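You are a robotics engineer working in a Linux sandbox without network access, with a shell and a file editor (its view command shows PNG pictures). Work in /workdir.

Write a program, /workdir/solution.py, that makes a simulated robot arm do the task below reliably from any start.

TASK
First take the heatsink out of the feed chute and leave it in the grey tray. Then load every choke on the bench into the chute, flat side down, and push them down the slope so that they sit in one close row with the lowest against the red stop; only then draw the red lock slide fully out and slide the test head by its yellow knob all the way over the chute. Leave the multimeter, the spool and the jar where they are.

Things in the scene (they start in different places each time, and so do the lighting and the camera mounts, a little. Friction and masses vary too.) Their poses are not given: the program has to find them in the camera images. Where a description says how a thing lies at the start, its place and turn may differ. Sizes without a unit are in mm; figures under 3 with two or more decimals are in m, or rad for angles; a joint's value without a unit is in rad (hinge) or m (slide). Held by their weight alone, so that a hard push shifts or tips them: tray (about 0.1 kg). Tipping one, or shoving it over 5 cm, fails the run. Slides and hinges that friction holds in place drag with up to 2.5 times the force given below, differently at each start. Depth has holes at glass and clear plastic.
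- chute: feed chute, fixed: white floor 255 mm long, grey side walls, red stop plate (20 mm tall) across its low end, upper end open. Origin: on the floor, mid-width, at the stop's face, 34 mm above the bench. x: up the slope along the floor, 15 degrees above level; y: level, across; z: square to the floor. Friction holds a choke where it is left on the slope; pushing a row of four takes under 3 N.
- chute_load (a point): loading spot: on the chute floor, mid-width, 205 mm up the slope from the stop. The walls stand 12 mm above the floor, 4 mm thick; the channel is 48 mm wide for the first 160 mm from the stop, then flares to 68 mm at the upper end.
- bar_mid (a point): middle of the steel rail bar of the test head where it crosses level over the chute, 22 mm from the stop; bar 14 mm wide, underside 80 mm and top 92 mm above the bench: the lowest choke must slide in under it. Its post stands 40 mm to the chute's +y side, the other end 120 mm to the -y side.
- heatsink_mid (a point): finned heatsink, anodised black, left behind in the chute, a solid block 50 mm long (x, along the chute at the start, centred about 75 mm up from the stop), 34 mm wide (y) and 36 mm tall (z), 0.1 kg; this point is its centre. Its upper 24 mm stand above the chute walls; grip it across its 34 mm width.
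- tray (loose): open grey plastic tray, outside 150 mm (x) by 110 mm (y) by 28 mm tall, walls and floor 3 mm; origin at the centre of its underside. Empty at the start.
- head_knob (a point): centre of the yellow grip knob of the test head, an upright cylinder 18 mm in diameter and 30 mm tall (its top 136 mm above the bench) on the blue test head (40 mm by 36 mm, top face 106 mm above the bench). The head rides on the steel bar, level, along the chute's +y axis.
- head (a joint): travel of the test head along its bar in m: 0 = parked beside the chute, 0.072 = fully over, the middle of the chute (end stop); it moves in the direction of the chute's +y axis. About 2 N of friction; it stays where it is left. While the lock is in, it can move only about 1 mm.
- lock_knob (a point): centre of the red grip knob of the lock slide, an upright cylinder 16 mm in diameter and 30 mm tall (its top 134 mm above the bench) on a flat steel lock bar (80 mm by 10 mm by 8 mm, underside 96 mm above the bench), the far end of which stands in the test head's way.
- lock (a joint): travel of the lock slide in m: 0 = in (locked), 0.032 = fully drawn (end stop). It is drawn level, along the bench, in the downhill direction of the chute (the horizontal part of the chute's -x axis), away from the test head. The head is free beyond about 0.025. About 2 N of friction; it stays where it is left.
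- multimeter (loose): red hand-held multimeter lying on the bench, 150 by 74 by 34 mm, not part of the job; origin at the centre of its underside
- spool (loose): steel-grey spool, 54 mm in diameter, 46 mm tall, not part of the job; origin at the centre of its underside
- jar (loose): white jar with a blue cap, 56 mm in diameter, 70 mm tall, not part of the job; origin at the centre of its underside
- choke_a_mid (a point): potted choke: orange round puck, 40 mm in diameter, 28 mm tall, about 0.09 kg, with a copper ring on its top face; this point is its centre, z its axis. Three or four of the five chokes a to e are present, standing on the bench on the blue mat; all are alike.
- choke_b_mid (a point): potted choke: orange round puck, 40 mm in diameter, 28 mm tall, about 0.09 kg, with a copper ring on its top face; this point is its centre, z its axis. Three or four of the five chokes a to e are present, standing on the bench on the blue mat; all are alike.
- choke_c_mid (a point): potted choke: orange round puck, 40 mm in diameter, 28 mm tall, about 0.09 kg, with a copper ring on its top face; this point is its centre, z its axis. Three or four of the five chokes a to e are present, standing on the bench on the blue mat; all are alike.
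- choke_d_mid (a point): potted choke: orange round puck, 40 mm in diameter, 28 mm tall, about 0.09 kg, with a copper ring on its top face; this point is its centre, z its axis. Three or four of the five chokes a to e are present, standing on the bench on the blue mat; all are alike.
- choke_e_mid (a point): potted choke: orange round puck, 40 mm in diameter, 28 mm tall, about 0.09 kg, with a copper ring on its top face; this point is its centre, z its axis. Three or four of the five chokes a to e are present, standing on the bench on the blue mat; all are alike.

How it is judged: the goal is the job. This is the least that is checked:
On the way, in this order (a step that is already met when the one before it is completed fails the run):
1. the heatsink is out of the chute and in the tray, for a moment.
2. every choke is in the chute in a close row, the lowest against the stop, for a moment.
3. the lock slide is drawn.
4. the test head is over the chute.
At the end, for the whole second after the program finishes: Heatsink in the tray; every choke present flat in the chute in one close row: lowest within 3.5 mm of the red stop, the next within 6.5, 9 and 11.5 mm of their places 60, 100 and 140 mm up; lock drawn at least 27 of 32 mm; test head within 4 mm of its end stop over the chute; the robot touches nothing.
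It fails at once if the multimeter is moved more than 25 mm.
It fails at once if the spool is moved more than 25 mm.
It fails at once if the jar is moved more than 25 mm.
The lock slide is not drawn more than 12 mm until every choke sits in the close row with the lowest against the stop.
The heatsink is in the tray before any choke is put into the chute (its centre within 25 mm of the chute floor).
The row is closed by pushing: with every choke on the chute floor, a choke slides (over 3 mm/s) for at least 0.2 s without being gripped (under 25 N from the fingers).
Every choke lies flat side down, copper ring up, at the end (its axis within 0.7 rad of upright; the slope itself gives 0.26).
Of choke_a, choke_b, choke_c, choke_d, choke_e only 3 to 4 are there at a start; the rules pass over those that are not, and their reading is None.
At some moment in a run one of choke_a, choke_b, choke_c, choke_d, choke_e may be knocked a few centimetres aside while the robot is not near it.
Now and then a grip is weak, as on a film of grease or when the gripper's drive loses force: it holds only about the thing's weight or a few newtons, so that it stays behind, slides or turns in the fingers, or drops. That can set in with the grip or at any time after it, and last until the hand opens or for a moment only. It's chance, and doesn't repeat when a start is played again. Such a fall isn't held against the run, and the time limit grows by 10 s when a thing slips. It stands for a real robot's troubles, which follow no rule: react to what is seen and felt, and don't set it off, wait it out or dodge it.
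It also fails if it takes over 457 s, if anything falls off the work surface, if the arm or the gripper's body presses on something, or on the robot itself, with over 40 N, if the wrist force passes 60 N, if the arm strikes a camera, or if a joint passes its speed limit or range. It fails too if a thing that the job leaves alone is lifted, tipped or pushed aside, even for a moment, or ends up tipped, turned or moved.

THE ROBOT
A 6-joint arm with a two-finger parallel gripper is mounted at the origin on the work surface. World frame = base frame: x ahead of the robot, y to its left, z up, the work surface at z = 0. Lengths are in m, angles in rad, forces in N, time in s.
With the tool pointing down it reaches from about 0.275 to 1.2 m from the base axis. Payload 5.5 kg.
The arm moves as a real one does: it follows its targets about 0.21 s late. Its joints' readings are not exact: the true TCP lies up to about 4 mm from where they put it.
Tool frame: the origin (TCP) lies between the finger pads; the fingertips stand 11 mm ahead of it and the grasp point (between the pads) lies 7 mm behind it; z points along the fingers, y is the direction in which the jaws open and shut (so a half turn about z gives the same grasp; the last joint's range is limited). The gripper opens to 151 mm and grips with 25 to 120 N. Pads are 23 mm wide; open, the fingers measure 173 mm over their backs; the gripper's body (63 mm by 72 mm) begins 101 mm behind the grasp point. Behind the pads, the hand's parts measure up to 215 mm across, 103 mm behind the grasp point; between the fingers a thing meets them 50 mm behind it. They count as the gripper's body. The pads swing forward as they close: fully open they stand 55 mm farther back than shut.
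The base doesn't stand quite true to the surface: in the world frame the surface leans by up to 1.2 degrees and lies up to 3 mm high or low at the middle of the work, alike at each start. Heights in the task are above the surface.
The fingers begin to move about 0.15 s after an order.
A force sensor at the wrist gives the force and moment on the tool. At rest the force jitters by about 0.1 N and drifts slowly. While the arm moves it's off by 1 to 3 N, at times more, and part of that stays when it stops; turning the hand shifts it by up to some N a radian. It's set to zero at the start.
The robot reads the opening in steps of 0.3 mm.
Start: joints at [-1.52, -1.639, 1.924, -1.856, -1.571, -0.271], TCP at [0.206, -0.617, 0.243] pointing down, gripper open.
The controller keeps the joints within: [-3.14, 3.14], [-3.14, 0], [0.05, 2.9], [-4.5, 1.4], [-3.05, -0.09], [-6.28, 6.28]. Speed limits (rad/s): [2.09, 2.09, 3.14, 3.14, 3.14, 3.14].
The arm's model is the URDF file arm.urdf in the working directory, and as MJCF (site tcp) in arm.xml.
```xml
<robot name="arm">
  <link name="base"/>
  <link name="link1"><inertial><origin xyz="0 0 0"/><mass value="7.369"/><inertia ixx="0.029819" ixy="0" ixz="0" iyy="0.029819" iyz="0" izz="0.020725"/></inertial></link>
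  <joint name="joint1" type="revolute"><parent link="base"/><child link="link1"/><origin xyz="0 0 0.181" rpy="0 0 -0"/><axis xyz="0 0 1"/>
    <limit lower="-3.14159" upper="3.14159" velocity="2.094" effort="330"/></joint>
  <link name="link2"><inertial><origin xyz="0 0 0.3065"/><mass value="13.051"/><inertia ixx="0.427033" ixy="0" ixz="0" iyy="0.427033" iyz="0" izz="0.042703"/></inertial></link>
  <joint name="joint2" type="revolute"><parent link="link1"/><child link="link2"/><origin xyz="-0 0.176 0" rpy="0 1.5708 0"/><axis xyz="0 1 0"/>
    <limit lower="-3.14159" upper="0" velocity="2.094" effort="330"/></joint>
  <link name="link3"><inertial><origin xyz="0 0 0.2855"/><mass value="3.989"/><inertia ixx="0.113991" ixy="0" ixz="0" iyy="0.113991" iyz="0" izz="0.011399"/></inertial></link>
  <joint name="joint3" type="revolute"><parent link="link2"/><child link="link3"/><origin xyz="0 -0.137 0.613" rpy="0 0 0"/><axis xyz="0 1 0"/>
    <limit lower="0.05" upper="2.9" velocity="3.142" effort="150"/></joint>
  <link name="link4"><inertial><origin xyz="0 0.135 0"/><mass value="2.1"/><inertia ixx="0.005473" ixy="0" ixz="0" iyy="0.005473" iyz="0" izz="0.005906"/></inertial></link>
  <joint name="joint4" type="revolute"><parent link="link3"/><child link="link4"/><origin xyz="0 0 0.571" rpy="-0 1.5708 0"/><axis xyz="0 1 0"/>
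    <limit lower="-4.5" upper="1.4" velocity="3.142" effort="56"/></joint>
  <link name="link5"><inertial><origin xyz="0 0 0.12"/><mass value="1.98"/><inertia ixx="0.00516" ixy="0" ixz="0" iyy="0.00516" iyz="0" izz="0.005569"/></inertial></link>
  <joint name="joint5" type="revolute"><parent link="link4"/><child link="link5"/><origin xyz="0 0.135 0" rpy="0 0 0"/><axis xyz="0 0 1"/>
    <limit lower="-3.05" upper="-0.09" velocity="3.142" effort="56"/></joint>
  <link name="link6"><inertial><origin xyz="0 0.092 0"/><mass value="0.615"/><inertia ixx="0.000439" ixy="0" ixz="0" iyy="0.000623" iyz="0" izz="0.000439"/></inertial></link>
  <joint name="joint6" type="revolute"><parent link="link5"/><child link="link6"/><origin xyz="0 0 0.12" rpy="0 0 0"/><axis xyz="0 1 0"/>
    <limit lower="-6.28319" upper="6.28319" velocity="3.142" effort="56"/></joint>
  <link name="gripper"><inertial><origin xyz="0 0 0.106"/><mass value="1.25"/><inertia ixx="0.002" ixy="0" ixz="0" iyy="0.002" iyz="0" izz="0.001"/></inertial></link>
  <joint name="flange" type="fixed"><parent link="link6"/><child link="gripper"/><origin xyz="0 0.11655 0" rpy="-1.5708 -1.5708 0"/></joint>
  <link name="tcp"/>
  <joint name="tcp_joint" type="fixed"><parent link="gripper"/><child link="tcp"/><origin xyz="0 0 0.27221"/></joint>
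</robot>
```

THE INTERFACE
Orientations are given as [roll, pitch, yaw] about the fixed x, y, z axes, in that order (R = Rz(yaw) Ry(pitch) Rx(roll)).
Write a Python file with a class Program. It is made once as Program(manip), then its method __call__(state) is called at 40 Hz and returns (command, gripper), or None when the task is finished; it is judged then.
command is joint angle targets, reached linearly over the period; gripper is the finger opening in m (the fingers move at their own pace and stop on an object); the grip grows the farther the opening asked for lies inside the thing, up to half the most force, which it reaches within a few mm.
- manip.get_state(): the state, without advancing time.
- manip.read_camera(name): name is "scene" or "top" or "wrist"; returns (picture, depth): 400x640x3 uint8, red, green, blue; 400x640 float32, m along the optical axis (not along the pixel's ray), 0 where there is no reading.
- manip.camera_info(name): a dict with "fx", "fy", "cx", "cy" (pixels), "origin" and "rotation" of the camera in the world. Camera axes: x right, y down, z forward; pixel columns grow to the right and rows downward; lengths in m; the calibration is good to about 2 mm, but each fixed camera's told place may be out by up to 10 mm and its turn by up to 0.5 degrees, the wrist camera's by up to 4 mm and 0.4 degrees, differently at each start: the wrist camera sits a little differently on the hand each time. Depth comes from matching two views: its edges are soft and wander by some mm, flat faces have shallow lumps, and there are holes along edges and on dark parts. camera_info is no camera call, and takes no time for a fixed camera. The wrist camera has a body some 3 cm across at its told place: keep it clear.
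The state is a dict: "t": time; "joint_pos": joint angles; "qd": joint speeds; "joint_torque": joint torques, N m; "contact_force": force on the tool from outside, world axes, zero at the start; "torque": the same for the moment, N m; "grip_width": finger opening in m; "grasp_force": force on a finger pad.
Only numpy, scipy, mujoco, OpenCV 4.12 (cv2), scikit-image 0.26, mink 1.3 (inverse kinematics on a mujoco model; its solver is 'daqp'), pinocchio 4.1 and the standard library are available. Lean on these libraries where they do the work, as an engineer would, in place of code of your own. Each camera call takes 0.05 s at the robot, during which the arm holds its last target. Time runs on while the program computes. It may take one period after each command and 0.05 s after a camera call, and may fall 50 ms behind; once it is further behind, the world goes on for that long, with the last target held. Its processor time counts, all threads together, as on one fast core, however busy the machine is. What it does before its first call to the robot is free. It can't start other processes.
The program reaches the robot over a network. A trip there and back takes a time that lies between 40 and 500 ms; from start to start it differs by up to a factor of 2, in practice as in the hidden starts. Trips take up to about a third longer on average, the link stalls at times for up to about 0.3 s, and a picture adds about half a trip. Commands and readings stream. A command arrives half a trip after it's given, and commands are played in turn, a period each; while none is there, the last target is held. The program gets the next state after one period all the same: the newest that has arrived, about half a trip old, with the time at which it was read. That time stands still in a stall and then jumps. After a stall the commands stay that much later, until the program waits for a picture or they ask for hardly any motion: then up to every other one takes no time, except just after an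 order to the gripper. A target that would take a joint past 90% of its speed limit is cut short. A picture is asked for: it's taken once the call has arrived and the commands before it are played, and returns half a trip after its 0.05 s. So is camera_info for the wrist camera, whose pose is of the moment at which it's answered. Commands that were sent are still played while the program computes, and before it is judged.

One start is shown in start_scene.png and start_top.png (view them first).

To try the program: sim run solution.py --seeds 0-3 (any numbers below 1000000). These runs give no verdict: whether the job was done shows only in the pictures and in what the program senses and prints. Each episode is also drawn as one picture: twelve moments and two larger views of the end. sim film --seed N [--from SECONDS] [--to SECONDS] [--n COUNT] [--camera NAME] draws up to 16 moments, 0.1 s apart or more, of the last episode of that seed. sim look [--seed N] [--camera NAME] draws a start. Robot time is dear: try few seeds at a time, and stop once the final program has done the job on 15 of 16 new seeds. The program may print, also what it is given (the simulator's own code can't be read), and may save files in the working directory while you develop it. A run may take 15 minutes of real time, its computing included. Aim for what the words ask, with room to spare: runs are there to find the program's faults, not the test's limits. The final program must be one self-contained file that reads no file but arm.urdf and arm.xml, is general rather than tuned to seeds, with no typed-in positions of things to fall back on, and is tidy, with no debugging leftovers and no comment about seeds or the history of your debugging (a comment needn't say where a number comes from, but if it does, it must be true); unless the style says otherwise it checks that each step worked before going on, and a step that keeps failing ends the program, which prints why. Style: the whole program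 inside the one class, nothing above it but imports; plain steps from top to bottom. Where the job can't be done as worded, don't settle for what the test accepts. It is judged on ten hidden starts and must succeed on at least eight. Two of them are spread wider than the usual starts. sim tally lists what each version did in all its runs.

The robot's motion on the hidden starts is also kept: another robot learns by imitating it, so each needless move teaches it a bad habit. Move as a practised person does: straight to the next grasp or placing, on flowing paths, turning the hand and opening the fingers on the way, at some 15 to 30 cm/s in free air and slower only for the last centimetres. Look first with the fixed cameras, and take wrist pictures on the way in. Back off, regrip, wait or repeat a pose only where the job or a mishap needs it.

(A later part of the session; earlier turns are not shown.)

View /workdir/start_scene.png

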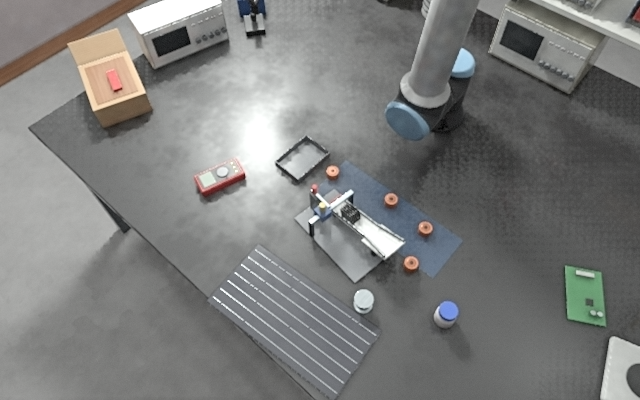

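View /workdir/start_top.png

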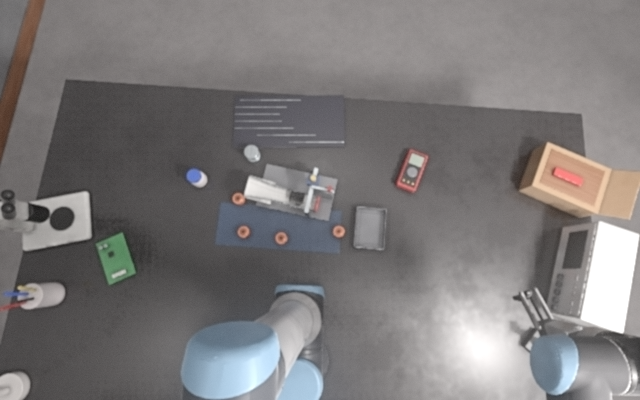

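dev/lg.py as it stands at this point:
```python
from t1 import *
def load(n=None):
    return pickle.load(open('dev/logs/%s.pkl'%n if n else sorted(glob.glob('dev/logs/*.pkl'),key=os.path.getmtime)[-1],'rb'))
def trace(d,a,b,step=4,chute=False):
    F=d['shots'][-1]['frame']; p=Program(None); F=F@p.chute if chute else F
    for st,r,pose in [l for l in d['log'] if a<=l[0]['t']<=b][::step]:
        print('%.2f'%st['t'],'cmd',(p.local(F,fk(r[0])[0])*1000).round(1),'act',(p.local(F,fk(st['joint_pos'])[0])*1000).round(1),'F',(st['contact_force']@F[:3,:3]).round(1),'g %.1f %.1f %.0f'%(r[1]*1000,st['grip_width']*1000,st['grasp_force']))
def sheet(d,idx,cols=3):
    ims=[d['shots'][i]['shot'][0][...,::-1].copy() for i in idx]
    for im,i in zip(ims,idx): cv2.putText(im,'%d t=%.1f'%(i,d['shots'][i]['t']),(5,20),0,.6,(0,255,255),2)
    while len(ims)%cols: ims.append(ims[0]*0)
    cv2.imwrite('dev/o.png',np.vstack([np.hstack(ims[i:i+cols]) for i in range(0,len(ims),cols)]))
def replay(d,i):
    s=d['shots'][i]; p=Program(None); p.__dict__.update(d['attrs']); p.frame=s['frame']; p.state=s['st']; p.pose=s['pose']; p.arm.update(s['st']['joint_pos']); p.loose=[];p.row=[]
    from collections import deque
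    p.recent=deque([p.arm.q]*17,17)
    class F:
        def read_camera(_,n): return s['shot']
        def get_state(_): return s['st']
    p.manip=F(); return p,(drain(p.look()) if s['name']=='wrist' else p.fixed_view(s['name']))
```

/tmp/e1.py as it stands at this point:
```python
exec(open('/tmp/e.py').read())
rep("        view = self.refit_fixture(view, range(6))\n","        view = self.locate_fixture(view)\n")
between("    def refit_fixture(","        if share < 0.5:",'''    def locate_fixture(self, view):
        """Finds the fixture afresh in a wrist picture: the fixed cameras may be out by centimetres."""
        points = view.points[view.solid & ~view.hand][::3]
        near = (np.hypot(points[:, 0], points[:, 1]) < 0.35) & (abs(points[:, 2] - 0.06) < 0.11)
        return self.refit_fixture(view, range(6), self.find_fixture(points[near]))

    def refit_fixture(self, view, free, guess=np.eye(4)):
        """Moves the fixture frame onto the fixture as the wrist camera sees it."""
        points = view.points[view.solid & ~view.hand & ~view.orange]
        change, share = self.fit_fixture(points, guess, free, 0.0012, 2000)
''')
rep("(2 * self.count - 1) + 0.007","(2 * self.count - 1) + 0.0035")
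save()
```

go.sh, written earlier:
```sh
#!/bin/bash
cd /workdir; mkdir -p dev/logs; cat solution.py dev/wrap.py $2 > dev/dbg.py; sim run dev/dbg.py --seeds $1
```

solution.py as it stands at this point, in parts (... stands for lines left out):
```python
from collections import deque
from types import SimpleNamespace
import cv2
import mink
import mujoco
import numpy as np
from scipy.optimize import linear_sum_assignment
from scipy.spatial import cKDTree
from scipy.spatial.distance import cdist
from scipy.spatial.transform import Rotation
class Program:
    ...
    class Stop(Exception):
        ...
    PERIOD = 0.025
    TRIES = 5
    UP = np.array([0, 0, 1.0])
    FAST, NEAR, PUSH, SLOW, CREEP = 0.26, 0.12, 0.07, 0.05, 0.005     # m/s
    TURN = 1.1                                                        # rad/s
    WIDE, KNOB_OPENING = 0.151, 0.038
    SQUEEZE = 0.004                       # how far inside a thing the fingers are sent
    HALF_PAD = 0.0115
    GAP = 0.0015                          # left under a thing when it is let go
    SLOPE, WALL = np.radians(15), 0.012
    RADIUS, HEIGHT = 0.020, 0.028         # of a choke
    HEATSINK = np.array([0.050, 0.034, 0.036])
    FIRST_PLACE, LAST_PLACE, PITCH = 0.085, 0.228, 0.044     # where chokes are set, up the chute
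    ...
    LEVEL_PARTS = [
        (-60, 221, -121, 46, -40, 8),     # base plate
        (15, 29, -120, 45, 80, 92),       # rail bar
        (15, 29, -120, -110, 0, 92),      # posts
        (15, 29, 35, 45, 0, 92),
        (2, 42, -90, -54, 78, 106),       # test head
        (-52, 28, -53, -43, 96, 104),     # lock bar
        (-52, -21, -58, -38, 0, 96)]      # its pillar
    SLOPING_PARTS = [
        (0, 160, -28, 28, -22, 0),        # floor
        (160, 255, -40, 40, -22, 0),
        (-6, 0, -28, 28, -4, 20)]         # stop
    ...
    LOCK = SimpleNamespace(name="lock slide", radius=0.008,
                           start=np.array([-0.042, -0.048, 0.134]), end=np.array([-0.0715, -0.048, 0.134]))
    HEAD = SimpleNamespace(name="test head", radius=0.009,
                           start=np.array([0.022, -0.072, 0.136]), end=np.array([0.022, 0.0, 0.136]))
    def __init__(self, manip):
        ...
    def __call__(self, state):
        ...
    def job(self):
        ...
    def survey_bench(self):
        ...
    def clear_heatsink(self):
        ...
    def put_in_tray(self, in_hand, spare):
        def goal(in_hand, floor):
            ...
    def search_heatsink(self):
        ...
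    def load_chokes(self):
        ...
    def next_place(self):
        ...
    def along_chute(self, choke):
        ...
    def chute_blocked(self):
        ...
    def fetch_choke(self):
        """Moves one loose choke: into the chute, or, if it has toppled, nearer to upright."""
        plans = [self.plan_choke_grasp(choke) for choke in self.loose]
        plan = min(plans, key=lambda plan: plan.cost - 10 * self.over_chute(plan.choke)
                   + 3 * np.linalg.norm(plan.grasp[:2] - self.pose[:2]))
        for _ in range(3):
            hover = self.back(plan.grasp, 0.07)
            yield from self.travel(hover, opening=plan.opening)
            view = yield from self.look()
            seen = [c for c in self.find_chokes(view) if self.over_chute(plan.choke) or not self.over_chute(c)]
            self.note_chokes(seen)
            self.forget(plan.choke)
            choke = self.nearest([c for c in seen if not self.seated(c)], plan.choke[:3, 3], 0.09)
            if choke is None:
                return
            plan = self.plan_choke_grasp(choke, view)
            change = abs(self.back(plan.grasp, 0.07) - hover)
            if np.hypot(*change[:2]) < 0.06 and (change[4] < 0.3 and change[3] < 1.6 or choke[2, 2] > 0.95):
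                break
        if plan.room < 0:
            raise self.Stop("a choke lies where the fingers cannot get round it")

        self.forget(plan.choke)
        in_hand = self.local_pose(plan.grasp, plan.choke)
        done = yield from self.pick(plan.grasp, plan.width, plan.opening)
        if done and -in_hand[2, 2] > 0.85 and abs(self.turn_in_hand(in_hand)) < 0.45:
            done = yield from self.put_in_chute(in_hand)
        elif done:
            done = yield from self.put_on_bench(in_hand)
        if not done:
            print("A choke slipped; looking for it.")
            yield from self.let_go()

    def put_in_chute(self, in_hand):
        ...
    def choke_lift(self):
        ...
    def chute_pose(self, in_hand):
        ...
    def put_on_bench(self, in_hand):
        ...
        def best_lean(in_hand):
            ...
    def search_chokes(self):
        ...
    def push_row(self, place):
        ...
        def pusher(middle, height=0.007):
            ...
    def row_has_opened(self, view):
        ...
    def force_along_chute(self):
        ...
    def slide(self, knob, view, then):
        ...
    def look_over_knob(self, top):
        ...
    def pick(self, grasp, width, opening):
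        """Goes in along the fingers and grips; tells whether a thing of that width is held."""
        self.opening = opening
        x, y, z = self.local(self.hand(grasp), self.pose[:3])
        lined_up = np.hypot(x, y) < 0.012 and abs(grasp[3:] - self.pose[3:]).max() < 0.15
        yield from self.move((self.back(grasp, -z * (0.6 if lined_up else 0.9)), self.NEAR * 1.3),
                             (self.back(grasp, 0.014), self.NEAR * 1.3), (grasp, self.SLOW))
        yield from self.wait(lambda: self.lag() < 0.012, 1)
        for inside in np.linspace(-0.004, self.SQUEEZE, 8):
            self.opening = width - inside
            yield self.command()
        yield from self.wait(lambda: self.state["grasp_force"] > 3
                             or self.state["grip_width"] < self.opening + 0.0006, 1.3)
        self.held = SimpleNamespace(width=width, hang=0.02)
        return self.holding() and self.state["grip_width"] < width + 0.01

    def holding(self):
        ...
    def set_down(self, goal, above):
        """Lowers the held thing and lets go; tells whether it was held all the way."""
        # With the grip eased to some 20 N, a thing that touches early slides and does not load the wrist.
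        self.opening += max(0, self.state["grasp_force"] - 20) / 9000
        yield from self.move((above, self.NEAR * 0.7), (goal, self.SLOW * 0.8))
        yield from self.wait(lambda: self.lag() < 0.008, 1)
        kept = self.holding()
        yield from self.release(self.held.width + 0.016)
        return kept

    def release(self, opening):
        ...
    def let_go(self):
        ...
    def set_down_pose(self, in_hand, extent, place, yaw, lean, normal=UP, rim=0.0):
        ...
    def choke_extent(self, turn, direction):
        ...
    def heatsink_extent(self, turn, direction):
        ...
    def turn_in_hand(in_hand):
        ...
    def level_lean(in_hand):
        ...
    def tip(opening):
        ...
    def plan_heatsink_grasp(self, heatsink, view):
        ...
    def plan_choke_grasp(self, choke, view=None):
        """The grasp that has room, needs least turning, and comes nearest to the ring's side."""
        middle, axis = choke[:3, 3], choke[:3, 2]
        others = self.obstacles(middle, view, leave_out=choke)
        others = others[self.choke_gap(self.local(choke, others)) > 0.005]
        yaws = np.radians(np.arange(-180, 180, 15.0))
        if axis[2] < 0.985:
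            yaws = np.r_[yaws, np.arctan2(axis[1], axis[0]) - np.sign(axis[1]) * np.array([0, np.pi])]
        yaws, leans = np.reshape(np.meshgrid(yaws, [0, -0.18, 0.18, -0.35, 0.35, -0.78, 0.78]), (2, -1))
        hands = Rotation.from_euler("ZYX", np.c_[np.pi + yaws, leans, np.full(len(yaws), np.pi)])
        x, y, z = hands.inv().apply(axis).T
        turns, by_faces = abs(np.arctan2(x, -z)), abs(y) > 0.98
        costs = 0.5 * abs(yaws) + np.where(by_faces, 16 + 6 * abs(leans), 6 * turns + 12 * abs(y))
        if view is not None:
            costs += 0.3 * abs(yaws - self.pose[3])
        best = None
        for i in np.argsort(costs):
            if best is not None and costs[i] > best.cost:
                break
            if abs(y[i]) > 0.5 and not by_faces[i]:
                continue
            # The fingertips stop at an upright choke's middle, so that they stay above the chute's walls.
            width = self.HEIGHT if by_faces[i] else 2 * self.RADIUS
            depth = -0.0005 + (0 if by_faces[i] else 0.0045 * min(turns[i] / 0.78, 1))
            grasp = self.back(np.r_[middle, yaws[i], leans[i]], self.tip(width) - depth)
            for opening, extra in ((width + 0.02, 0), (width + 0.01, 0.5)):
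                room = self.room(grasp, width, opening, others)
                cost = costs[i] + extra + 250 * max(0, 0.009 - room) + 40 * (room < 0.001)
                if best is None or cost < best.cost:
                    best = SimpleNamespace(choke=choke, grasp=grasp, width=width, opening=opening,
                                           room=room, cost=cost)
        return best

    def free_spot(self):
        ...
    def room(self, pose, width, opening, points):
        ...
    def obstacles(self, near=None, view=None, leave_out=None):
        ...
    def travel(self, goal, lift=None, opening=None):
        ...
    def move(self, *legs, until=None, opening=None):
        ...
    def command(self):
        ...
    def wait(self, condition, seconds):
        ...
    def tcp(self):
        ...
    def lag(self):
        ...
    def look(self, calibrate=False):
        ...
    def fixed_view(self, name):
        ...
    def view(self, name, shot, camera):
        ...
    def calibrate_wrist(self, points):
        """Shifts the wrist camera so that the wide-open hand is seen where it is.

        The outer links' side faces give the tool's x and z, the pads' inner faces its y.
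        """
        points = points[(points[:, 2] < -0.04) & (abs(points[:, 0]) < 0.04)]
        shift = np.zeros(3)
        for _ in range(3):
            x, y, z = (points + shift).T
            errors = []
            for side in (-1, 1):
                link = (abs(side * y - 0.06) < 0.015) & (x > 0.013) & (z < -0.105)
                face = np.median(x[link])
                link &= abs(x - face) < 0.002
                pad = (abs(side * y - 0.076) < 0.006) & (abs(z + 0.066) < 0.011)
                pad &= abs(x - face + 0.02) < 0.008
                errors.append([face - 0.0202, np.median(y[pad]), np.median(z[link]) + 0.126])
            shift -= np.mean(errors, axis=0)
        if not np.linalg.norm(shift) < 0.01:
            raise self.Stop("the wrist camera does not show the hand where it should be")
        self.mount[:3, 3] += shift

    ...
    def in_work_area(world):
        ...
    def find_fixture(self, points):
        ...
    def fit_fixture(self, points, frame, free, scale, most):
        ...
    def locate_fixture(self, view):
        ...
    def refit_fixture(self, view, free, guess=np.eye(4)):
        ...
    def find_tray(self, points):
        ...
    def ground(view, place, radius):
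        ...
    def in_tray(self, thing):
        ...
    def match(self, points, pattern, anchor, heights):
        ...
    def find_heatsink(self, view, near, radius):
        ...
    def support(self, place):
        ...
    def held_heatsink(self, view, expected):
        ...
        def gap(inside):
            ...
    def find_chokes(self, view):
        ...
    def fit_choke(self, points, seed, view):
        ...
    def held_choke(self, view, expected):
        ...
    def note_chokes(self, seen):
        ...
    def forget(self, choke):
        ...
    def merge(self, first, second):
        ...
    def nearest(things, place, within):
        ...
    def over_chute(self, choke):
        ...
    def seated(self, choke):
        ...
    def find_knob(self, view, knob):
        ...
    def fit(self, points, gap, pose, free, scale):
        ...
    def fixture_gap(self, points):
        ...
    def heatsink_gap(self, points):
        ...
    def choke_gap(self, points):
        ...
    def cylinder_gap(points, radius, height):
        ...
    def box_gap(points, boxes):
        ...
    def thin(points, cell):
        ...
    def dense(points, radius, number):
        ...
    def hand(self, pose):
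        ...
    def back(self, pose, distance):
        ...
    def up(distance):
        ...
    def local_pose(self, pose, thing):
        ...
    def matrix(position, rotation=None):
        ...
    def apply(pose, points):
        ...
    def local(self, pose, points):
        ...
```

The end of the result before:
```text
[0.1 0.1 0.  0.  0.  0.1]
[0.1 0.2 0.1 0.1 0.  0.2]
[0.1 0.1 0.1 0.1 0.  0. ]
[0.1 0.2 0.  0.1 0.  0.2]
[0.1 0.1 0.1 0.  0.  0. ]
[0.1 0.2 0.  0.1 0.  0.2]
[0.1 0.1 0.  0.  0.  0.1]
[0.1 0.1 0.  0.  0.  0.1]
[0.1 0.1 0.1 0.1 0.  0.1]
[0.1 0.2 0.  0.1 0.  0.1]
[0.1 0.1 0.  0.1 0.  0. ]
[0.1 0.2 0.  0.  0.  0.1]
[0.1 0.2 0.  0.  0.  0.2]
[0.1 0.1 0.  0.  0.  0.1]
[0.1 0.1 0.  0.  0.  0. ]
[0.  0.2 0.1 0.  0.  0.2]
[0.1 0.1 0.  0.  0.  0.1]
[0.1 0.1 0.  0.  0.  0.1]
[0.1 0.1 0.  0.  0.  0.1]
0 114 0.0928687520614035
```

```bash
cd /workdir; cat > dev/inj_late.py <<'E'

_B2=Program
class Program(_B2):
    _d=0
    def row_has_opened(s,v): super().row_has_opened(v); return True
    def refit_fixture(s,v,*a):
        v=super().refit_fixture(v,*a)
        if s.held is not None and s._d==0: s._d=1
        return v
    def __call__(s,st):
        r=super().__call__(st)
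        if r is not None and 1<=s._d<13: s._d+=1; return r[0],0.05
        return r
E
dev/go.sh 115,12 dev/inj_late.py | grep -v drawn; for f in $(ls -t dev/logs/*.txt | head -2); do grep "plan\|bench\|pushed\|refit.*" $f | cut -c1-150 | head -14; tail -4 $f | cut -c1-250; done
```

```text
seed 115: stopped at 31.73 s: the force at the wrist passed 60 N (31.73 s, 0.31 s of it while the program computed)
  peaks (forces smoothed over 0.04 s; joint_speed as a share of its limit): {'wrist_N': 64.99, 'joint_speed': 0.25}
  printed:
    /workdir/dev/logs/226252451
    A choke slipped; looking for it.
seed 12: ran (121.98 s, 2.11 s of it while the program computed)
  peaks (forces smoothed over 0.04 s; joint_speed as a share of its limit): {'wrist_N': 37.5, 'joint_speed': 0.49}
  printed:
    /workdir/dev/logs/226252280
    A choke slipped; looking for it.
    The lock slide is at its end stop, to within 0.3 mm.
    The test head is at its end stop, to within 0.2 mm.
    The row has come apart; closing it again.
    Done: heatsink in the tray, 4 chokes in a row, the uppermost 139.5 mm from the stop.
2 run
5.8 refit [1.6, 7.7, 3.4, 0.3, 0.1, 0.2]
14.9 plan [-0.014  0.101  0.022  0.     0.   ] 0.04 0.06 0.0118
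19.2 refit [0.0, 0.3, -0.2, 0.0, 0.0, 0.0]
26.7 plan [ 0.033 -0.003  0.076  0.006  0.78 ] 0.04 0.06 -0.0156
36.2 plan [ 0.041 -0.001  0.073 -0.    -0.35 ] 0.04 0.06 0.0018
38.1 plan [ 0.04  -0.002  0.074 -0.01  -0.35 ] 0.04 0.06 0.0021
40.0 bench [0.0, 0.0, 4.5, -1.0, 0.0, 0.04]
46.8 plan [0.207 0.273 0.023 0.    0.   ] 0.04 0.06 0.1538
51.5 refit [0.0, 0.0, 0.0, 0.0, 0.0, 0.0]
59.0 plan [0.366 0.14  0.024 0.    0.   ] 0.04 0.06 0.0355
63.8 refit [0.0, -0.0, 0.0, 0.0, 0.0, 0.0]
68.1 plan [ 0.199  0.096  0.023 -1.047  0.   ] 0.04 0.06 0.0141
73.2 refit [-0.0, -0.1, 0.1, 0.0, 0.0, 0.0]
78.0 plan [ 0.099  0.039  0.028  1.571 -0.35 ] 0.04 0.06 0.0037
117.2 refit [0.0, -0.2, -0.1, 0.0, 0.0, 0.0]
117.2 chokes [['S', 98.8, 1.1, 14.1, -0.01, 0.0, 1.0], ['S', 140.3, 0.2, 14.3, -0.0, -0.0, 1.0], ['S', 59.3, 0.8, 14.2, 0.01, -0.01, 1.0]]
120.4 chokes [['S', 75.6, 1.2, 14.4, 0.0, 0.0, 1.0], ['S', 139.5, 0.2, 14.5, -0.01, -0.0, 1.0], ['S', 100.7, 1.8, 14.5, 0.03, 0.0, 1.0]]
120.4 pushed True
6.1 refit [15.9, 13.8, -7.9, 0.4, 0.2, -0.6]
16.4 plan [0.023 0.14  0.022 0.    0.   ] 0.04 0.06 0.0297
25.4 plan [0.023 0.14  0.022 0.    0.   ] 0.04 0.06 0.0291
30.0 refit [-0.0, -0.0, -0.1, 0.0, 0.0, -0.0]
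27.3 pick [0.023 0.14  0.022 0.    0.   ] (0.04, 0.06) True 0.0392 10.8
30.0 refit [-0.0, -0.0, -0.1, 0.0, 0.0, -0.0]
30.0 chokes [[67.6, 0.3, 130.7, -0.27, -0.01, 0.96], [127.7, 144.6, 14.7, -0.0, -0.01, 1.0], [274.5, 147.1, 15.7, -0.04, 0.07, 1.0], [382.3, 181.2, 15.6, -0.03, 0.01, 1.0]]
30.0 held [-0.0, 0.2, 9.6, 0.01, -0.01, -1.0]
```

```bash
cd /workdir; sim film --seed 115 --from 30.4 --to 31.72 --n 12 --camera wrist; grep -v refit dev/logs/226252280.txt | sed -n 9,22p | cut -c1-220; cd dev; python -c "
from lg import *
d=load(226252280); F=np.array([np.r_[l[0]['t'],l[0]['contact_force']] for l in d['log']]); n=np.linalg.norm(F[:,1:]-F[200,1:],axis=1)
for i in range(len(n)):
    if n[i]>24 and n[i]==n[max(0,i-30):i+30].max(): print(F[i],n[i])
trace(d,19.2,21.4,3,True)"
```

View /workdir/pics/part_5_115.png

```text
picture: /workdir/pics/part_5_115.png
16.8 pick [-0.014  0.101  0.022  0.     0.   ] (0.04, 0.06) True 0.0386 21.8
19.2 chokes [[68.2, 0.0, 127.7, -0.25, -0.0, 0.97], [209.6, 274.9, 15.0, -0.0, -0.0, 1.0]]
19.2 held [-0.0, 0.3, 9.7, -0.0, -0.0, -1.0]
21.3 set_down [ 0.076 -0.     0.08   0.     0.264] False
23.4 chokes [[38.7, -0.7, 69.5, 0.92, -0.01, -0.4], [199.3, 97.6, 14.5, 0.0, 0.01, 1.0], [208.9, 274.5, 14.6, -0.01, 0.05, 1.0]]
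23.4 chokes [[369.0, 137.5, 13.9, 0.0, 0.0, 1.0], [204.8, 96.1, 14.7, 0.0, 0.0, 1.0], [214.9, 272.8, 12.9, 0.0, 0.0, 1.0], [43.6, -4.2, 72.4, 0.0, 0.0, 1.0]]
26.7 chokes [[206.6, 273.3, 14.2, 0.0, -0.02, 1.0], [37.9, -3.0, 71.3, -0.93, -0.01, 0.37]]
26.7 plan [ 0.033 -0.003  0.076  0.006  0.78 ] 0.04 0.06 -0.0156
31.0 chokes [[211.8, 276.3, 18.4, -0.05, -0.0, 1.0], [202.9, 98.8, 17.4, -0.01, -0.04, 1.0]]
33.9 chokes [[208.7, 274.5, 14.3, -0.0, -0.02, 1.0]]
33.9 chokes [[369.7, 138.4, 13.5, 0.0, 0.0, 1.0], [204.4, 93.8, 13.0, 0.0, 0.0, 1.0], [212.5, 270.9, 13.9, 0.0, 0.0, 1.0], [43.4, -4.0, 71.5, 0.0, 0.0, 1.0]]
36.2 chokes [[39.4, -0.9, 69.0, 0.92, -0.0, -0.4], [209.3, 275.0, 14.3, -0.02, -0.01, 1.0]]
36.2 plan [ 0.041 -0.001  0.073 -0.    -0.35 ] 0.04 0.06 0.0018
38.1 chokes [[38.9, -1.7, 69.8, 0.92, -0.01, -0.38], [207.5, 274.3, 13.7, 0.0, 0.01, 1.0]]
[ 7.9167 -5.8407  1.1542 24.8641] 25.685789616109957
[ 16.8333 -12.708    5.4627  25.8987] 29.38094716655357
[ 48.6917 -13.1396  -3.8993  27.3554] 30.771854016150805
[60.8667 -9.8204 -3.44   23.478 ] 25.865994531485292
[ 70.5167 -11.7279  -0.7492  22.0817] 25.137730099311685
[85.2917 -8.8625  0.775  38.3389] 39.487604840573816
19.29 cmd [90.1 -0.  82.3] act [90.1  0.1 82.3] F [ 0.3  0.5 -0.8] g 38.5 37.3 42
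19.37 cmd [90.1 -0.  81.7] act [90.1  0.1 82.3] F [ 0.3  0.5 -0.8] g 38.5 37.3 42
19.43 cmd [89.7 -0.1 79.6] act [90.1  0.1 82.3] F [ 0.2  0.5 -0.8] g 38.5 37.3 42
19.52 cmd [89.1 -0.1 75.5] act [90.1  0.1 82.3] F [ 0.2  0.5 -0.8] g 38.5 37.3 42
19.59 cmd [88.3 -0.1 69.9] act [90.1  0.1 82.3] F [ 0.3  0.5 -0.8] g 38.5 37.3 42
19.67 cmd [87.4 -0.1 63.7] act [90.1  0.1 82.3] F [ 0.2  0.4 -0.8] g 38.5 37.3 42
19.73 cmd [86.5 -0.1 57.5] act [90.1  0.1 82.3] F [ 0.3  0.5 -0.8] g 38.5 37.3 42
19.82 cmd [85.7 -0.1 51.8] act [90.1 -0.  82.1] F [0.6 0.3 0.6] g 38.5 48.7 0
19.88 cmd [85.2 -0.1 47. ] act [90.  -0.1 81.4] F [0.4 0.6 0.6] g 38.5 49.9 0
19.97 cmd [85.  -0.1 43.2] act [89.7 -0.2 79.3] F [0.8 0.5 0.8] g 38.5 49.9 0
20.04 cmd [84.9 -0.1 40.1] act [89.2 -0.2 75.8] F [1.3 0.7 1. ] g 38.5 49.9 0
20.12 cmd [84.9 -0.1 37.1] act [88.5 -0.3 71.1] F [0.5 0.8 0.7] g 38.5 39.8 0
20.19 cmd [84.9 -0.1 34.1] act [87.7 -0.2 65.6] F [0.7 0.2 0.7] g 38.5 38.6 0
20.27 cmd [84.9 -0.1 31.1] act [86.9 -0.2 59.9] F [ 0.4 -0.4  0.8] g 38.5 38.6 0
20.33 cmd [84.9 -0.1 28.4] act [86.2 -0.1 55. ] F [0.3 0.3 0.4] g 38.5 38.6 0
20.42 cmd [84.9 -0.  26.4] act [85.6 -0.1 49.7] F [0.4 0.6 0. ] g 38.5 38.6 0
20.48 cmd [84.9 -0.  25.4] act [85.3 -0.1 45.9] F [ 0.6  0.1 -0. ] g 38.5 38.6 0
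20.56 cmd [84.9 -0.  25.1] act [85.1 -0.1 42.3] F [0.7 0.3 0.3] g 38.5 38.6 0
20.64 cmd [84.9 -0.  25. ] act [85.  -0.1 38.6] F [ 0.6 -0.1  0.3] g 38.5 38.6 0
20.71 cmd [84.9 -0.  25. ] act [85.  -0.1 35.8] F [ 0.3  0.6 -0.1] g 38.5 38.6 0
20.79 cmd [84.9 -0.  25. ] act [84.9 -0.1 32.5] F [0.3 0.3 0.2] g 56.0 38.6 0
20.87 cmd [84.9 -0.  25. ] act [84.9 -0.  29.8] F [0.5 0.5 0.1] g 56.0 38.6 0
20.94 cmd [84.9 -0.  25. ] act [84.9  0.  27.8] F [0.7 0.7 0.1] g 56.0 38.6 0
21.02 cmd [84.9 -0.  25. ] act [84.9  0.  26.5] F [ 0.6  0.6 -0.1] g 56.0 38.6 0
21.09 cmd [84.9 -0.  25. ] act [84.9  0.  25.7] F [0.5 0.5 0.2] g 56.0 38.6 0
21.17 cmd [84.9 -0.  25. ] act [84.9 -0.  25.4] F [0.2 0.6 0.2] g 56.0 38.6 0
21.23 cmd [84.9 -0.  25. ] act [84.9 -0.  25.2] F [0.3 0.5 0.1] g 56.0 38.6 0
21.30 cmd [84.9 -0.  25.1] act [84.9 -0.  25.1] F [0.3 0.5 0.3] g 56.0 44.9 0
21.38 cmd [84.9 -0.  26. ] act [84.9 -0.  25.1] F [0.4 0.4 0.3] g 56.0 55.6 0
```

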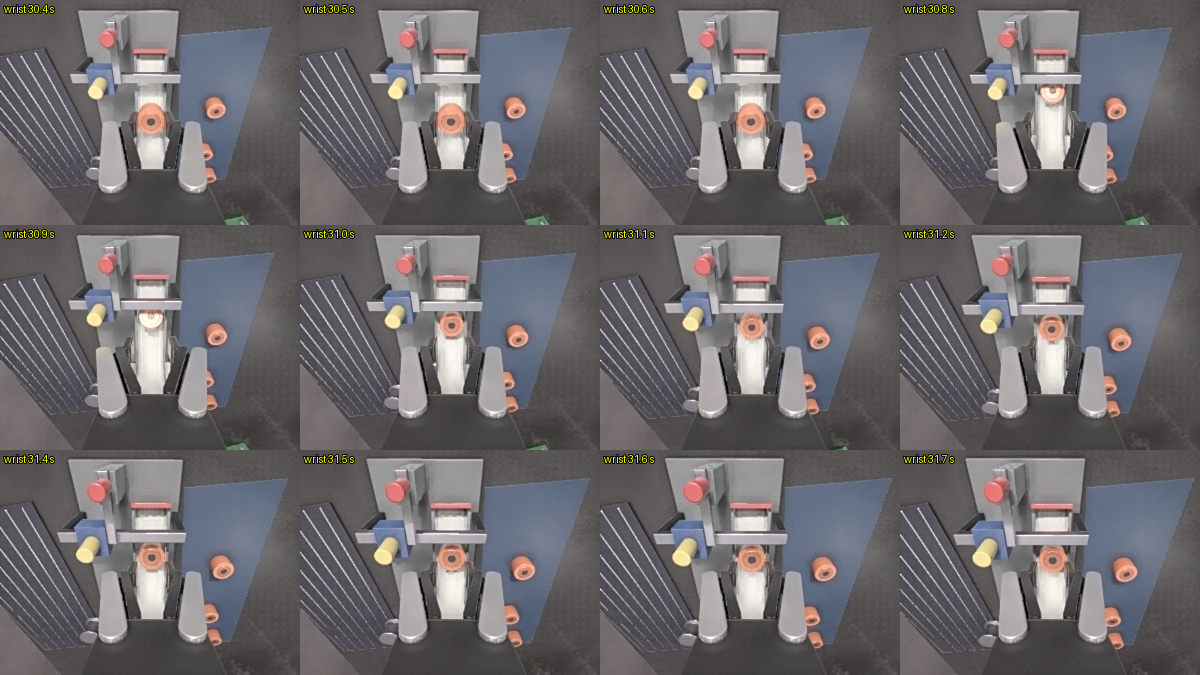

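```bash
cd /workdir; cat > /tmp/e1.py <<'E'
exec(open('/tmp/e.py').read())
between("        # With the grip eased","        return kept",'''        kept = yield from self.move((above, self.NEAR * 0.7), (goal, self.SLOW * 0.8),
                                    until=lambda: not self.holding())
        if kept:
            # With the grip eased to some 20 N for the last centimetre, a thing that
            # touches early slides in the fingers and does not load the wrist.
            self.opening += max(0, self.state["grasp_force"] - 20) / 9000
            yield from self.wait(lambda: self.lag() < 0.008, 1)
            kept = self.holding()
        yield from self.release(self.held.width + 0.016)
''')
rep("250 * max(0, 0.009 - room) + 40 * (room < 0.001)","250 * max(0, 0.009 - room) + (40 - 2000 * room) * (room < 0.001)")
save()
E
python /tmp/e1.py; sed -i 's/s._d<13/s._d<5/; /row_has_opened/d' dev/inj_late.py; dev/go.sh 115,13 dev/inj_late.py | grep -v drawn
```

```text
seed 115: ran (103.0 s, 1.49 s of it while the program computed)
  peaks (forces smoothed over 0.04 s; joint_speed as a share of its limit): {'wrist_N': 23.64, 'joint_speed': 0.38}
  printed:
    /workdir/dev/logs/226540931
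    A choke slipped; looking for it.
    A choke slipped; looking for it.
    A choke slipped; looking for it.
    Stopped: 3 chokes found where there were 4
seed 13: ran (107.6 s, 1.42 s of it while the program computed)
  peaks (forces smoothed over 0.04 s; joint_speed as a share of its limit): {'wrist_N': 26.09, 'joint_speed': 0.33}
  printed:
    /workdir/dev/logs/226541065
    A choke slipped; looking for it.
    The lock slide is at its end stop, to within 0.9 mm.
    The test head is at its end stop, to within 0.3 mm.
    Done: heatsink in the tray, 4 chokes in a row, the uppermost 140.4 mm from the stop.
2 run
```

```bash
cd /workdir; grep -v refit dev/logs/226540931.txt | sed -n 7,80p | cut -c1-220; cd dev; python -c "
from lg import *
d=load(226540931); w=[i for i,s in enumerate(d['shots']) if s['name']=='wrist']; sheet(d,w[-9:])"
```

View /workdir/dev/o.png

```text
16.6 chokes [[22.2, 139.7, 13.1, -0.0, -0.0, 1.0], [127.0, 144.1, 13.4, -0.01, -0.01, 1.0]]
16.6 plan [0.022 0.14  0.022 0.    0.   ] 0.04 0.06 0.0296
18.6 pick [0.022 0.14  0.022 0.    0.   ] (0.04, 0.06) True 0.0395 5.0
22.3 chokes [[20.0, 140.7, 14.1, -0.01, 0.01, 1.0], [125.7, 145.0, 14.3, -0.02, 0.01, 1.0]]
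22.3 chokes [[277.3, 141.8, 14.9, 0.0, 0.0, 1.0], [383.7, 176.7, 13.9, 0.0, 0.0, 1.0], [130.9, 139.3, 13.4, 0.0, 0.0, 1.0], [25.8, 135.4, 13.2, 0.0, 0.0, 1.0]]
25.3 chokes [[22.1, 139.3, 13.1, -0.01, -0.0, 1.0], [126.7, 143.8, 13.3, -0.0, -0.0, 1.0]]
25.3 plan [0.022 0.139 0.022 0.    0.   ] 0.04 0.06 0.0291
27.4 pick [0.022 0.139 0.022 0.    0.   ] (0.04, 0.06) True 0.0392 11.9
30.1 chokes [[68.7, 0.2, 130.8, -0.25, -0.0, 0.97], [127.0, 144.9, 14.5, 0.01, -0.0, 1.0], [273.1, 147.7, 15.4, -0.0, 0.04, 1.0], [382.1, 183.4, 15.5, -0.02, 0.05, 1.0]]
30.1 held [-0.4, 0.1, 9.5, -0.0, -0.0, -1.0]
31.5 set_down [ 0.075 -0.     0.08   0.     0.264] False
33.8 chokes [[39.6, 1.2, 69.2, 0.95, -0.01, -0.3], [125.8, 144.6, 14.4, -0.01, 0.01, 1.0]]
33.8 chokes [[384.5, 176.7, 13.6, 0.0, 0.0, 1.0], [277.4, 144.3, 14.7, 0.0, 0.0, 1.0], [44.8, -0.1, 72.0, 0.0, 0.0, 1.0], [130.3, 141.1, 12.4, 0.0, 0.0, 1.0]]
37.5 chokes [[124.5, 142.4, 15.4, 0.0, 0.0, 1.0], [39.1, -1.0, 71.6, -0.95, -0.0, 0.3]]
37.5 plan [ 0.04  -0.001  0.076  0.    -0.18 ] 0.04 0.05 -0.0004
40.3 chokes [[39.7, 0.5, 69.3, 0.95, 0.01, -0.31], [126.0, 144.1, 14.3, 0.0, -0.0, 1.0], [272.3, 148.1, 15.1, -0.02, 0.06, 1.0]]
40.3 plan [ 0.041  0.001  0.073  0.015 -0.35 ] 0.04 0.06 0.0023
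42.2 pick [ 0.041  0.001  0.073  0.015 -0.35 ] (0.04, 0.06) False 0.06 3.1
44.8 chokes [[40.0, 1.9, 69.1, 0.95, 0.0, -0.33], [126.3, 144.1, 14.2, -0.0, 0.02, 1.0]]
44.8 chokes [[384.9, 178.2, 12.9, 0.0, 0.0, 1.0], [43.7, -0.8, 71.7, 0.0, 0.0, 1.0], [276.7, 144.4, 12.9, 0.0, 0.0, 1.0], [131.9, 139.6, 11.8, 0.0, 0.0, 1.0]]
48.4 chokes [[39.1, -0.7, 71.5, 0.95, -0.0, -0.3], [124.8, 142.7, 15.5, 0.0, -0.01, 1.0]]
48.4 plan [ 0.042 -0.001  0.075 -0.002 -0.78 ] 0.04 0.06 0.0006
50.5 pick [ 0.042 -0.001  0.075 -0.002 -0.78 ] (0.04, 0.06) True 0.0392 12.6
50.5 bench [0.0, 0.0, 4.5, -0.89, 0.0, -0.46]
53.3 chokes [[-5.5, 137.6, 89.8, -0.99, 0.1, 0.02]]
53.3 held [-0.5, -0.0, 5.3, 0.9, -0.01, 0.44]
55.5 set_down [-0.004  0.137  0.026 -0.107 -0.46 ] True
58.3 chokes [[-4.5, 138.5, 19.5, -0.99, 0.1, -0.0], [126.1, 144.1, 14.1, -0.0, 0.01, 1.0]]
58.3 plan [0.126 0.144 0.023 0.    0.   ] 0.04 0.06 0.0407
60.4 pick [0.126 0.144 0.023 0.    0.   ] (0.04, 0.06) True 0.0392 10.8
63.0 chokes [[68.4, 0.1, 130.8, -0.26, -0.0, 0.96], [-3.2, 139.3, 19.7, -1.0, 0.1, -0.0], [273.5, 148.0, 15.4, -0.03, 0.03, 1.0], [382.0, 183.6, 15.5, -0.02, 0.04, 1.0]]
63.0 held [-0.5, 0.1, 9.5, 0.01, -0.0, -1.0]
65.3 set_down [ 0.075 -0.     0.08   0.     0.254] True
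68.2 chokes [[271.6, 148.8, 15.3, 0.0, 0.0, 1.0], [379.2, 183.7, 15.7, -0.04, -0.07, 1.0]]
68.2 plan [0.272 0.149 0.024 0.    0.   ] 0.04 0.06 0.0455
70.3 pick [0.272 0.149 0.024 0.    0.   ] (0.04, 0.06) True 0.0386 21.9
73.2 chokes [[110.5, 0.0, 120.7, -0.27, -0.01, 0.96], ['S', 83.1, -0.1, 14.1, 0.0, -0.0, 1.0], [380.8, 184.1, 15.1, -0.01, 0.04, 1.0]]
73.2 held [-0.2, -0.0, 9.7, 0.0, -0.01, -1.0]
75.3 set_down [0.116 0.    0.091 0.    0.258] True
78.4 chokes [[378.3, 183.3, 15.6, 0.01, 0.02, 1.0]]
78.4 plan [0.378 0.183 0.025 0.    0.   ] 0.04 0.06 0.1069
80.5 pick [0.378 0.183 0.025 0.    0.   ] (0.04, 0.06) True 0.0392 12.0
83.7 chokes [[151.2, 0.2, 131.9, -0.26, -0.0, 0.96], ['S', 82.6, 0.0, 14.2, -0.0, -0.0, 1.0], ['S', 125.2, 0.4, 14.3, 0.0, 0.0, 1.0]]
83.7 held [-0.7, 0.3, 9.4, -0.01, -0.0, -1.0]
85.8 set_down [ 0.156 -0.     0.102  0.     0.268] True
88.8 chokes []
91.9 chokes []
91.9 chokes [['S', 170.4, -5.5, 15.4, 0.26, 0.0, 0.97], ['S', 89.7, -4.7, 14.3, 0.26, 0.0, 0.97], ['S', 130.3, -3.1, 14.3, 0.26, 0.0, 0.97]]
91.9 chokes [['S', 127.1, 3.9, 15.0, 0.26, 0.0, 0.97], ['S', 167.1, 3.9, 14.2, 0.26, 0.0, 0.97], ['S', 82.6, 2.8, 13.6, 0.26, 0.0, 0.97]]
95.7 chokes [['S', 123.4, -0.2, 14.2, 0.01, 0.01, 1.0], ['S', 81.2, -0.6, 14.4, 0.02, -0.02, 1.0], ['S', 166.5, -0.9, 14.3, 0.0, -0.01, 1.0]]
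95.7 chokes [['S', 170.5, -5.1, 14.3, 0.26, 0.0, 0.97], ['S', 94.2, -2.9, 13.8, 0.26, 0.0, 0.97], ['S', 131.4, -3.8, 14.4, 0.26, 0.0, 0.97]]
95.7 chokes [['S', 124.8, 2.6, 15.0, 0.26, 0.0, 0.97], ['S', 81.7, 2.2, 14.1, 0.26, 0.0, 0.97]]
100.1 chokes []
100.1 chokes [['S', 169.5, -4.4, 14.8, 0.26, 0.0, 0.97], ['S', 93.1, -2.2, 13.5, 0.26, 0.0, 0.97], ['S', 129.8, -2.5, 14.8, 0.26, 0.0, 0.97]]
100.1 chokes [['S', 165.6, 2.9, 13.9, 0.26, 0.0, 0.97], ['S', 84.5, 2.5, 13.7, 0.26, 0.0, 0.97], ['S', 123.8, 2.9, 14.8, 0.26, 0.0, 0.97]]
```

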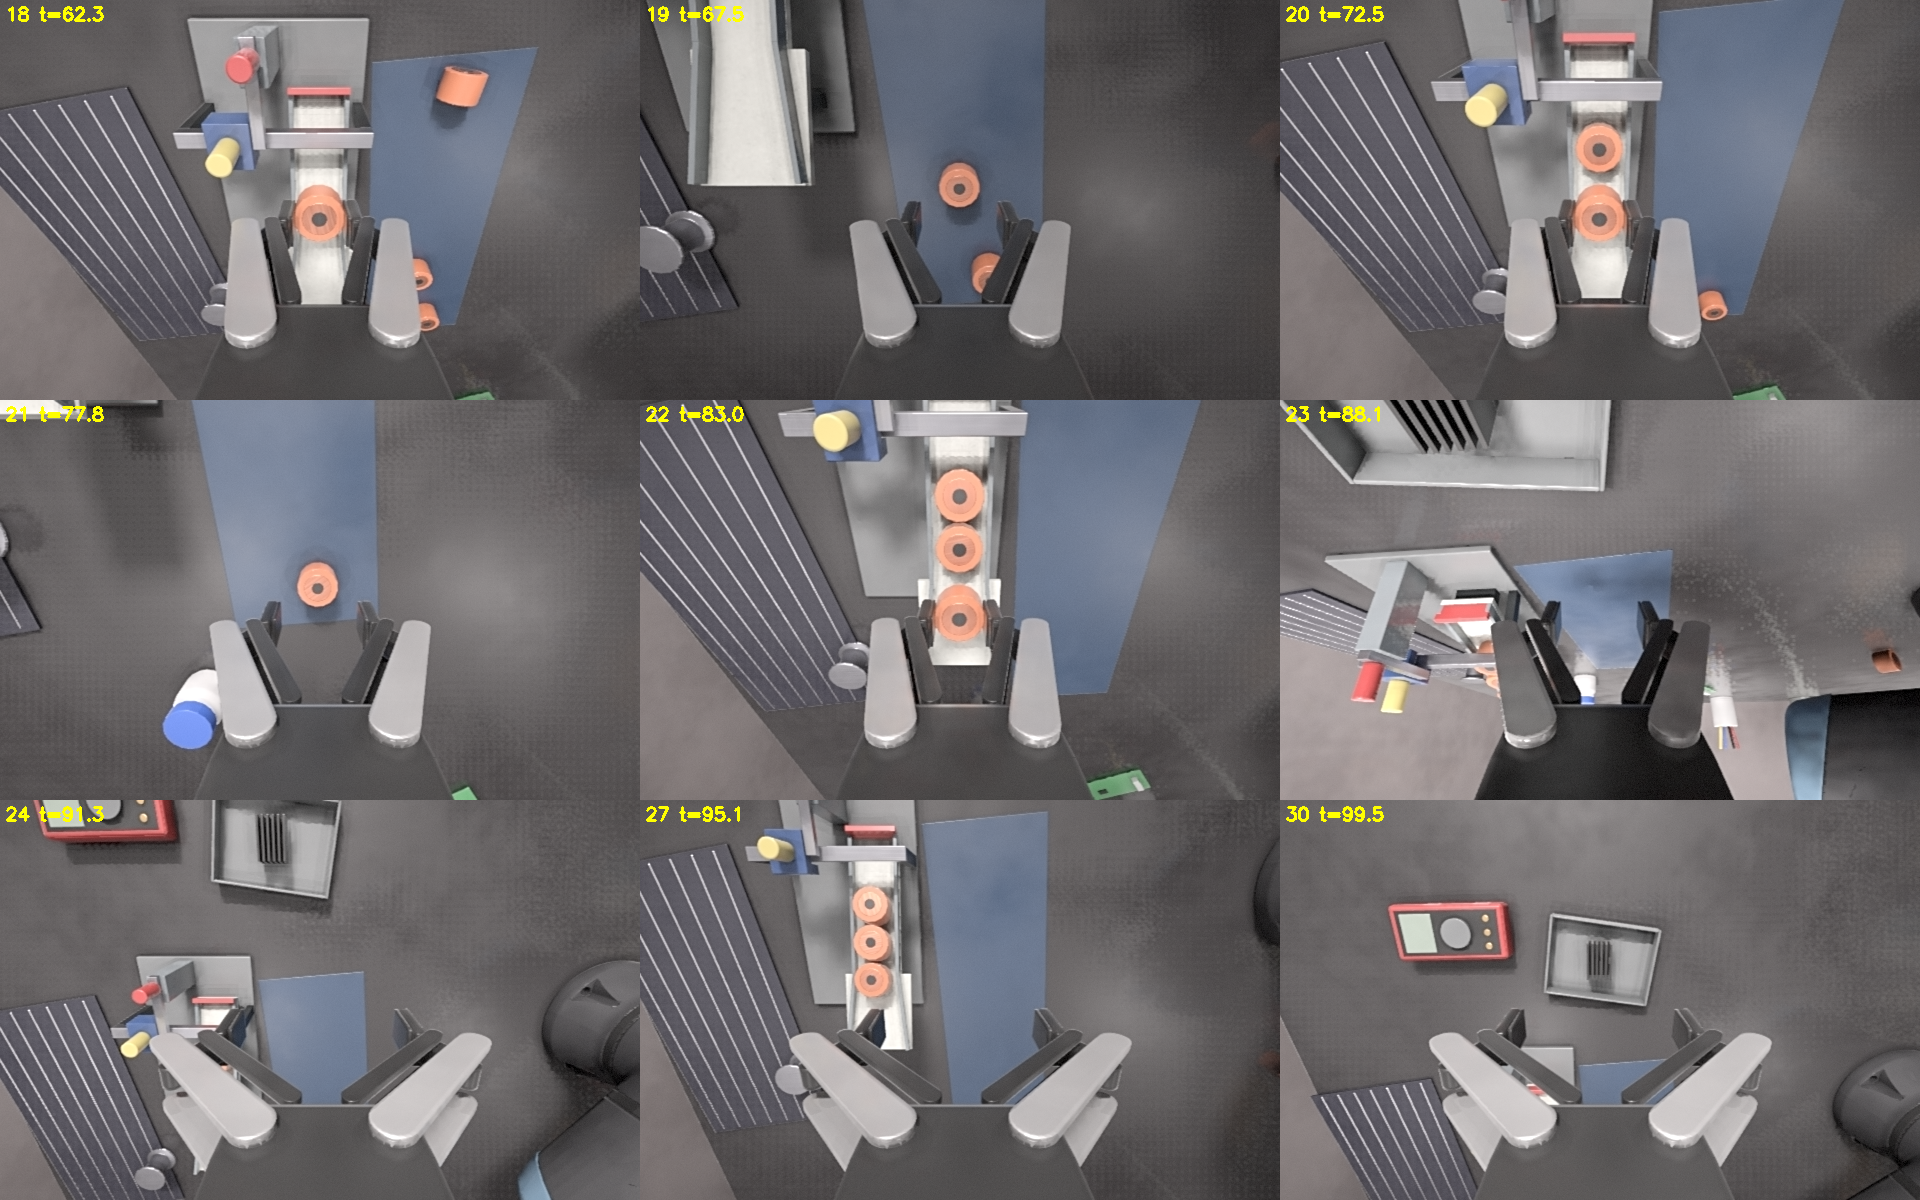

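```bash
cd /workdir; cat > /tmp/e1.py <<'E'
exec(open('/tmp/e.py').read())
between("        plans = [self.plan_choke_grasp(choke) for","        for _ in range(3):\n            hover",'''        def rank(plan):
            """Near and easy ones first, but before them any that block the chute or may roll away."""
            urgent = self.over_chute(plan.choke) or plan.choke[2, 2] < 0.7
            return plan.cost + 3 * np.linalg.norm(plan.grasp[:2] - self.pose[:2]) - 20 * urgent

        plan = min((self.plan_choke_grasp(choke) for choke in self.loose), key=rank)
''')
between('''        yield from self.wait(lambda: self.state["grasp_force"] > 3''',"        self.held = Simple",'''        yield from self.wait(lambda: self.state["grip_width"] < (
            width + 0.01 if self.state["grasp_force"] > 3 else self.opening + 0.0006), 1.3)
''')
save()
E
python /tmp/e1.py; python -m pyflakes solution.py 2>/dev/null; grep -n "DBG\|seed[s ]*[0-9]\|/workdir" solution.py; sim run solution.py --seeds 200-207 2>&1 | grep -v drawn
```

```text
seed 200: ran (76.83 s, 1.01 s of it while the program computed)
  peaks (forces smoothed over 0.04 s; joint_speed as a share of its limit): {'wrist_N': 22.21, 'joint_speed': 0.27}
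  printed:
    The heatsink slipped; looking for it.
    The lock slide is at its end stop, to within 0.5 mm.
    The test head is at its end stop, to within 0.5 mm.
    Done: heatsink in the tray, 4 chokes in a row, the uppermost 140.1 mm from the stop.
seed 201: ran (61.28 s, 0.44 s of it while the program computed)
  peaks (forces smoothed over 0.04 s; joint_speed as a share of its limit): {'wrist_N': 30.35, 'joint_speed': 0.31}
  printed:
    The lock slide is at its end stop, to within 0.7 mm.
    The test head is at its end stop, to within 0.5 mm.
    Done: heatsink in the tray, 3 chokes in a row, the uppermost 100.2 mm from the stop.
seed 202: ran (66.63 s, 0.67 s of it while the program computed)
  peaks (forces smoothed over 0.04 s; joint_speed as a share of its limit): {'wrist_N': 27.36, 'joint_speed': 0.35}
  printed:
    The lock slide is at its end stop, to within 0.2 mm.
    The test head is at its end stop, to within 1.0 mm.
    Done: heatsink in the tray, 4 chokes in a row, the uppermost 140.2 mm from the stop.
seed 203: ran (83.88 s, 0.76 s of it while the program computed)
  peaks (forces smoothed over 0.04 s; joint_speed as a share of its limit): {'wrist_N': 21.59, 'joint_speed': 0.4}
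  printed:
    A choke slipped; looking for it.
    The lock slide is at its end stop, to within 0.3 mm.
    The test head is at its end stop, to within 0.3 mm.
    Done: heatsink in the tray, 4 chokes in a row, the uppermost 140.7 mm from the stop.
seed 204: ran (66.18 s, 1.02 s of it while the program computed)
  peaks (forces smoothed over 0.04 s; joint_speed as a share of its limit): {'wrist_N': 26.19, 'joint_speed': 0.37}
  printed:
    The lock slide is at its end stop, to within 0.3 mm.
    The test head is at its end stop, to within 0.9 mm.
    Done: heatsink in the tray, 4 chokes in a row, the uppermost 140.1 mm from the stop.
seed 205: ran (69.83 s, 0.9 s of it while the program computed)
  peaks (forces smoothed over 0.04 s; joint_speed as a share of its limit): {'wrist_N': 26.06, 'joint_speed': 0.43}
  printed:
    The lock slide is at its end stop, to within 0.4 mm.
    The test head is at its end stop, to within 0.1 mm.
    Done: heatsink in the tray, 4 chokes in a row, the uppermost 141.0 mm from the stop.
seed 206: ran (62.65 s, 0.48 s of it while the program computed)
  peaks (forces smoothed over 0.04 s; joint_speed as a share of its limit): {'wrist_N': 22.29, 'joint_speed': 0.36}
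  printed:
    The lock slide is at its end stop, to within 0.0 mm.
    The test head is at its end stop, to within 1.2 mm.
    Done: heatsink in the tray, 3 chokes in a row, the uppermost 100.2 mm from the stop.
seed 207: ran (58.24 s, 0.74 s of it while the program computed)
  peaks (forces smoothed over 0.04 s; joint_speed as a share of its limit): {'wrist_N': 26.75, 'joint_speed': 0.29}
  printed:
    The lock slide is at its end stop, to within 0.1 mm.
    The test head is at its end stop, to within 0.6 mm.
    Done: heatsink in the tray, 3 chokes in a row, the uppermost 99.9 mm from the stop.
8 run
```

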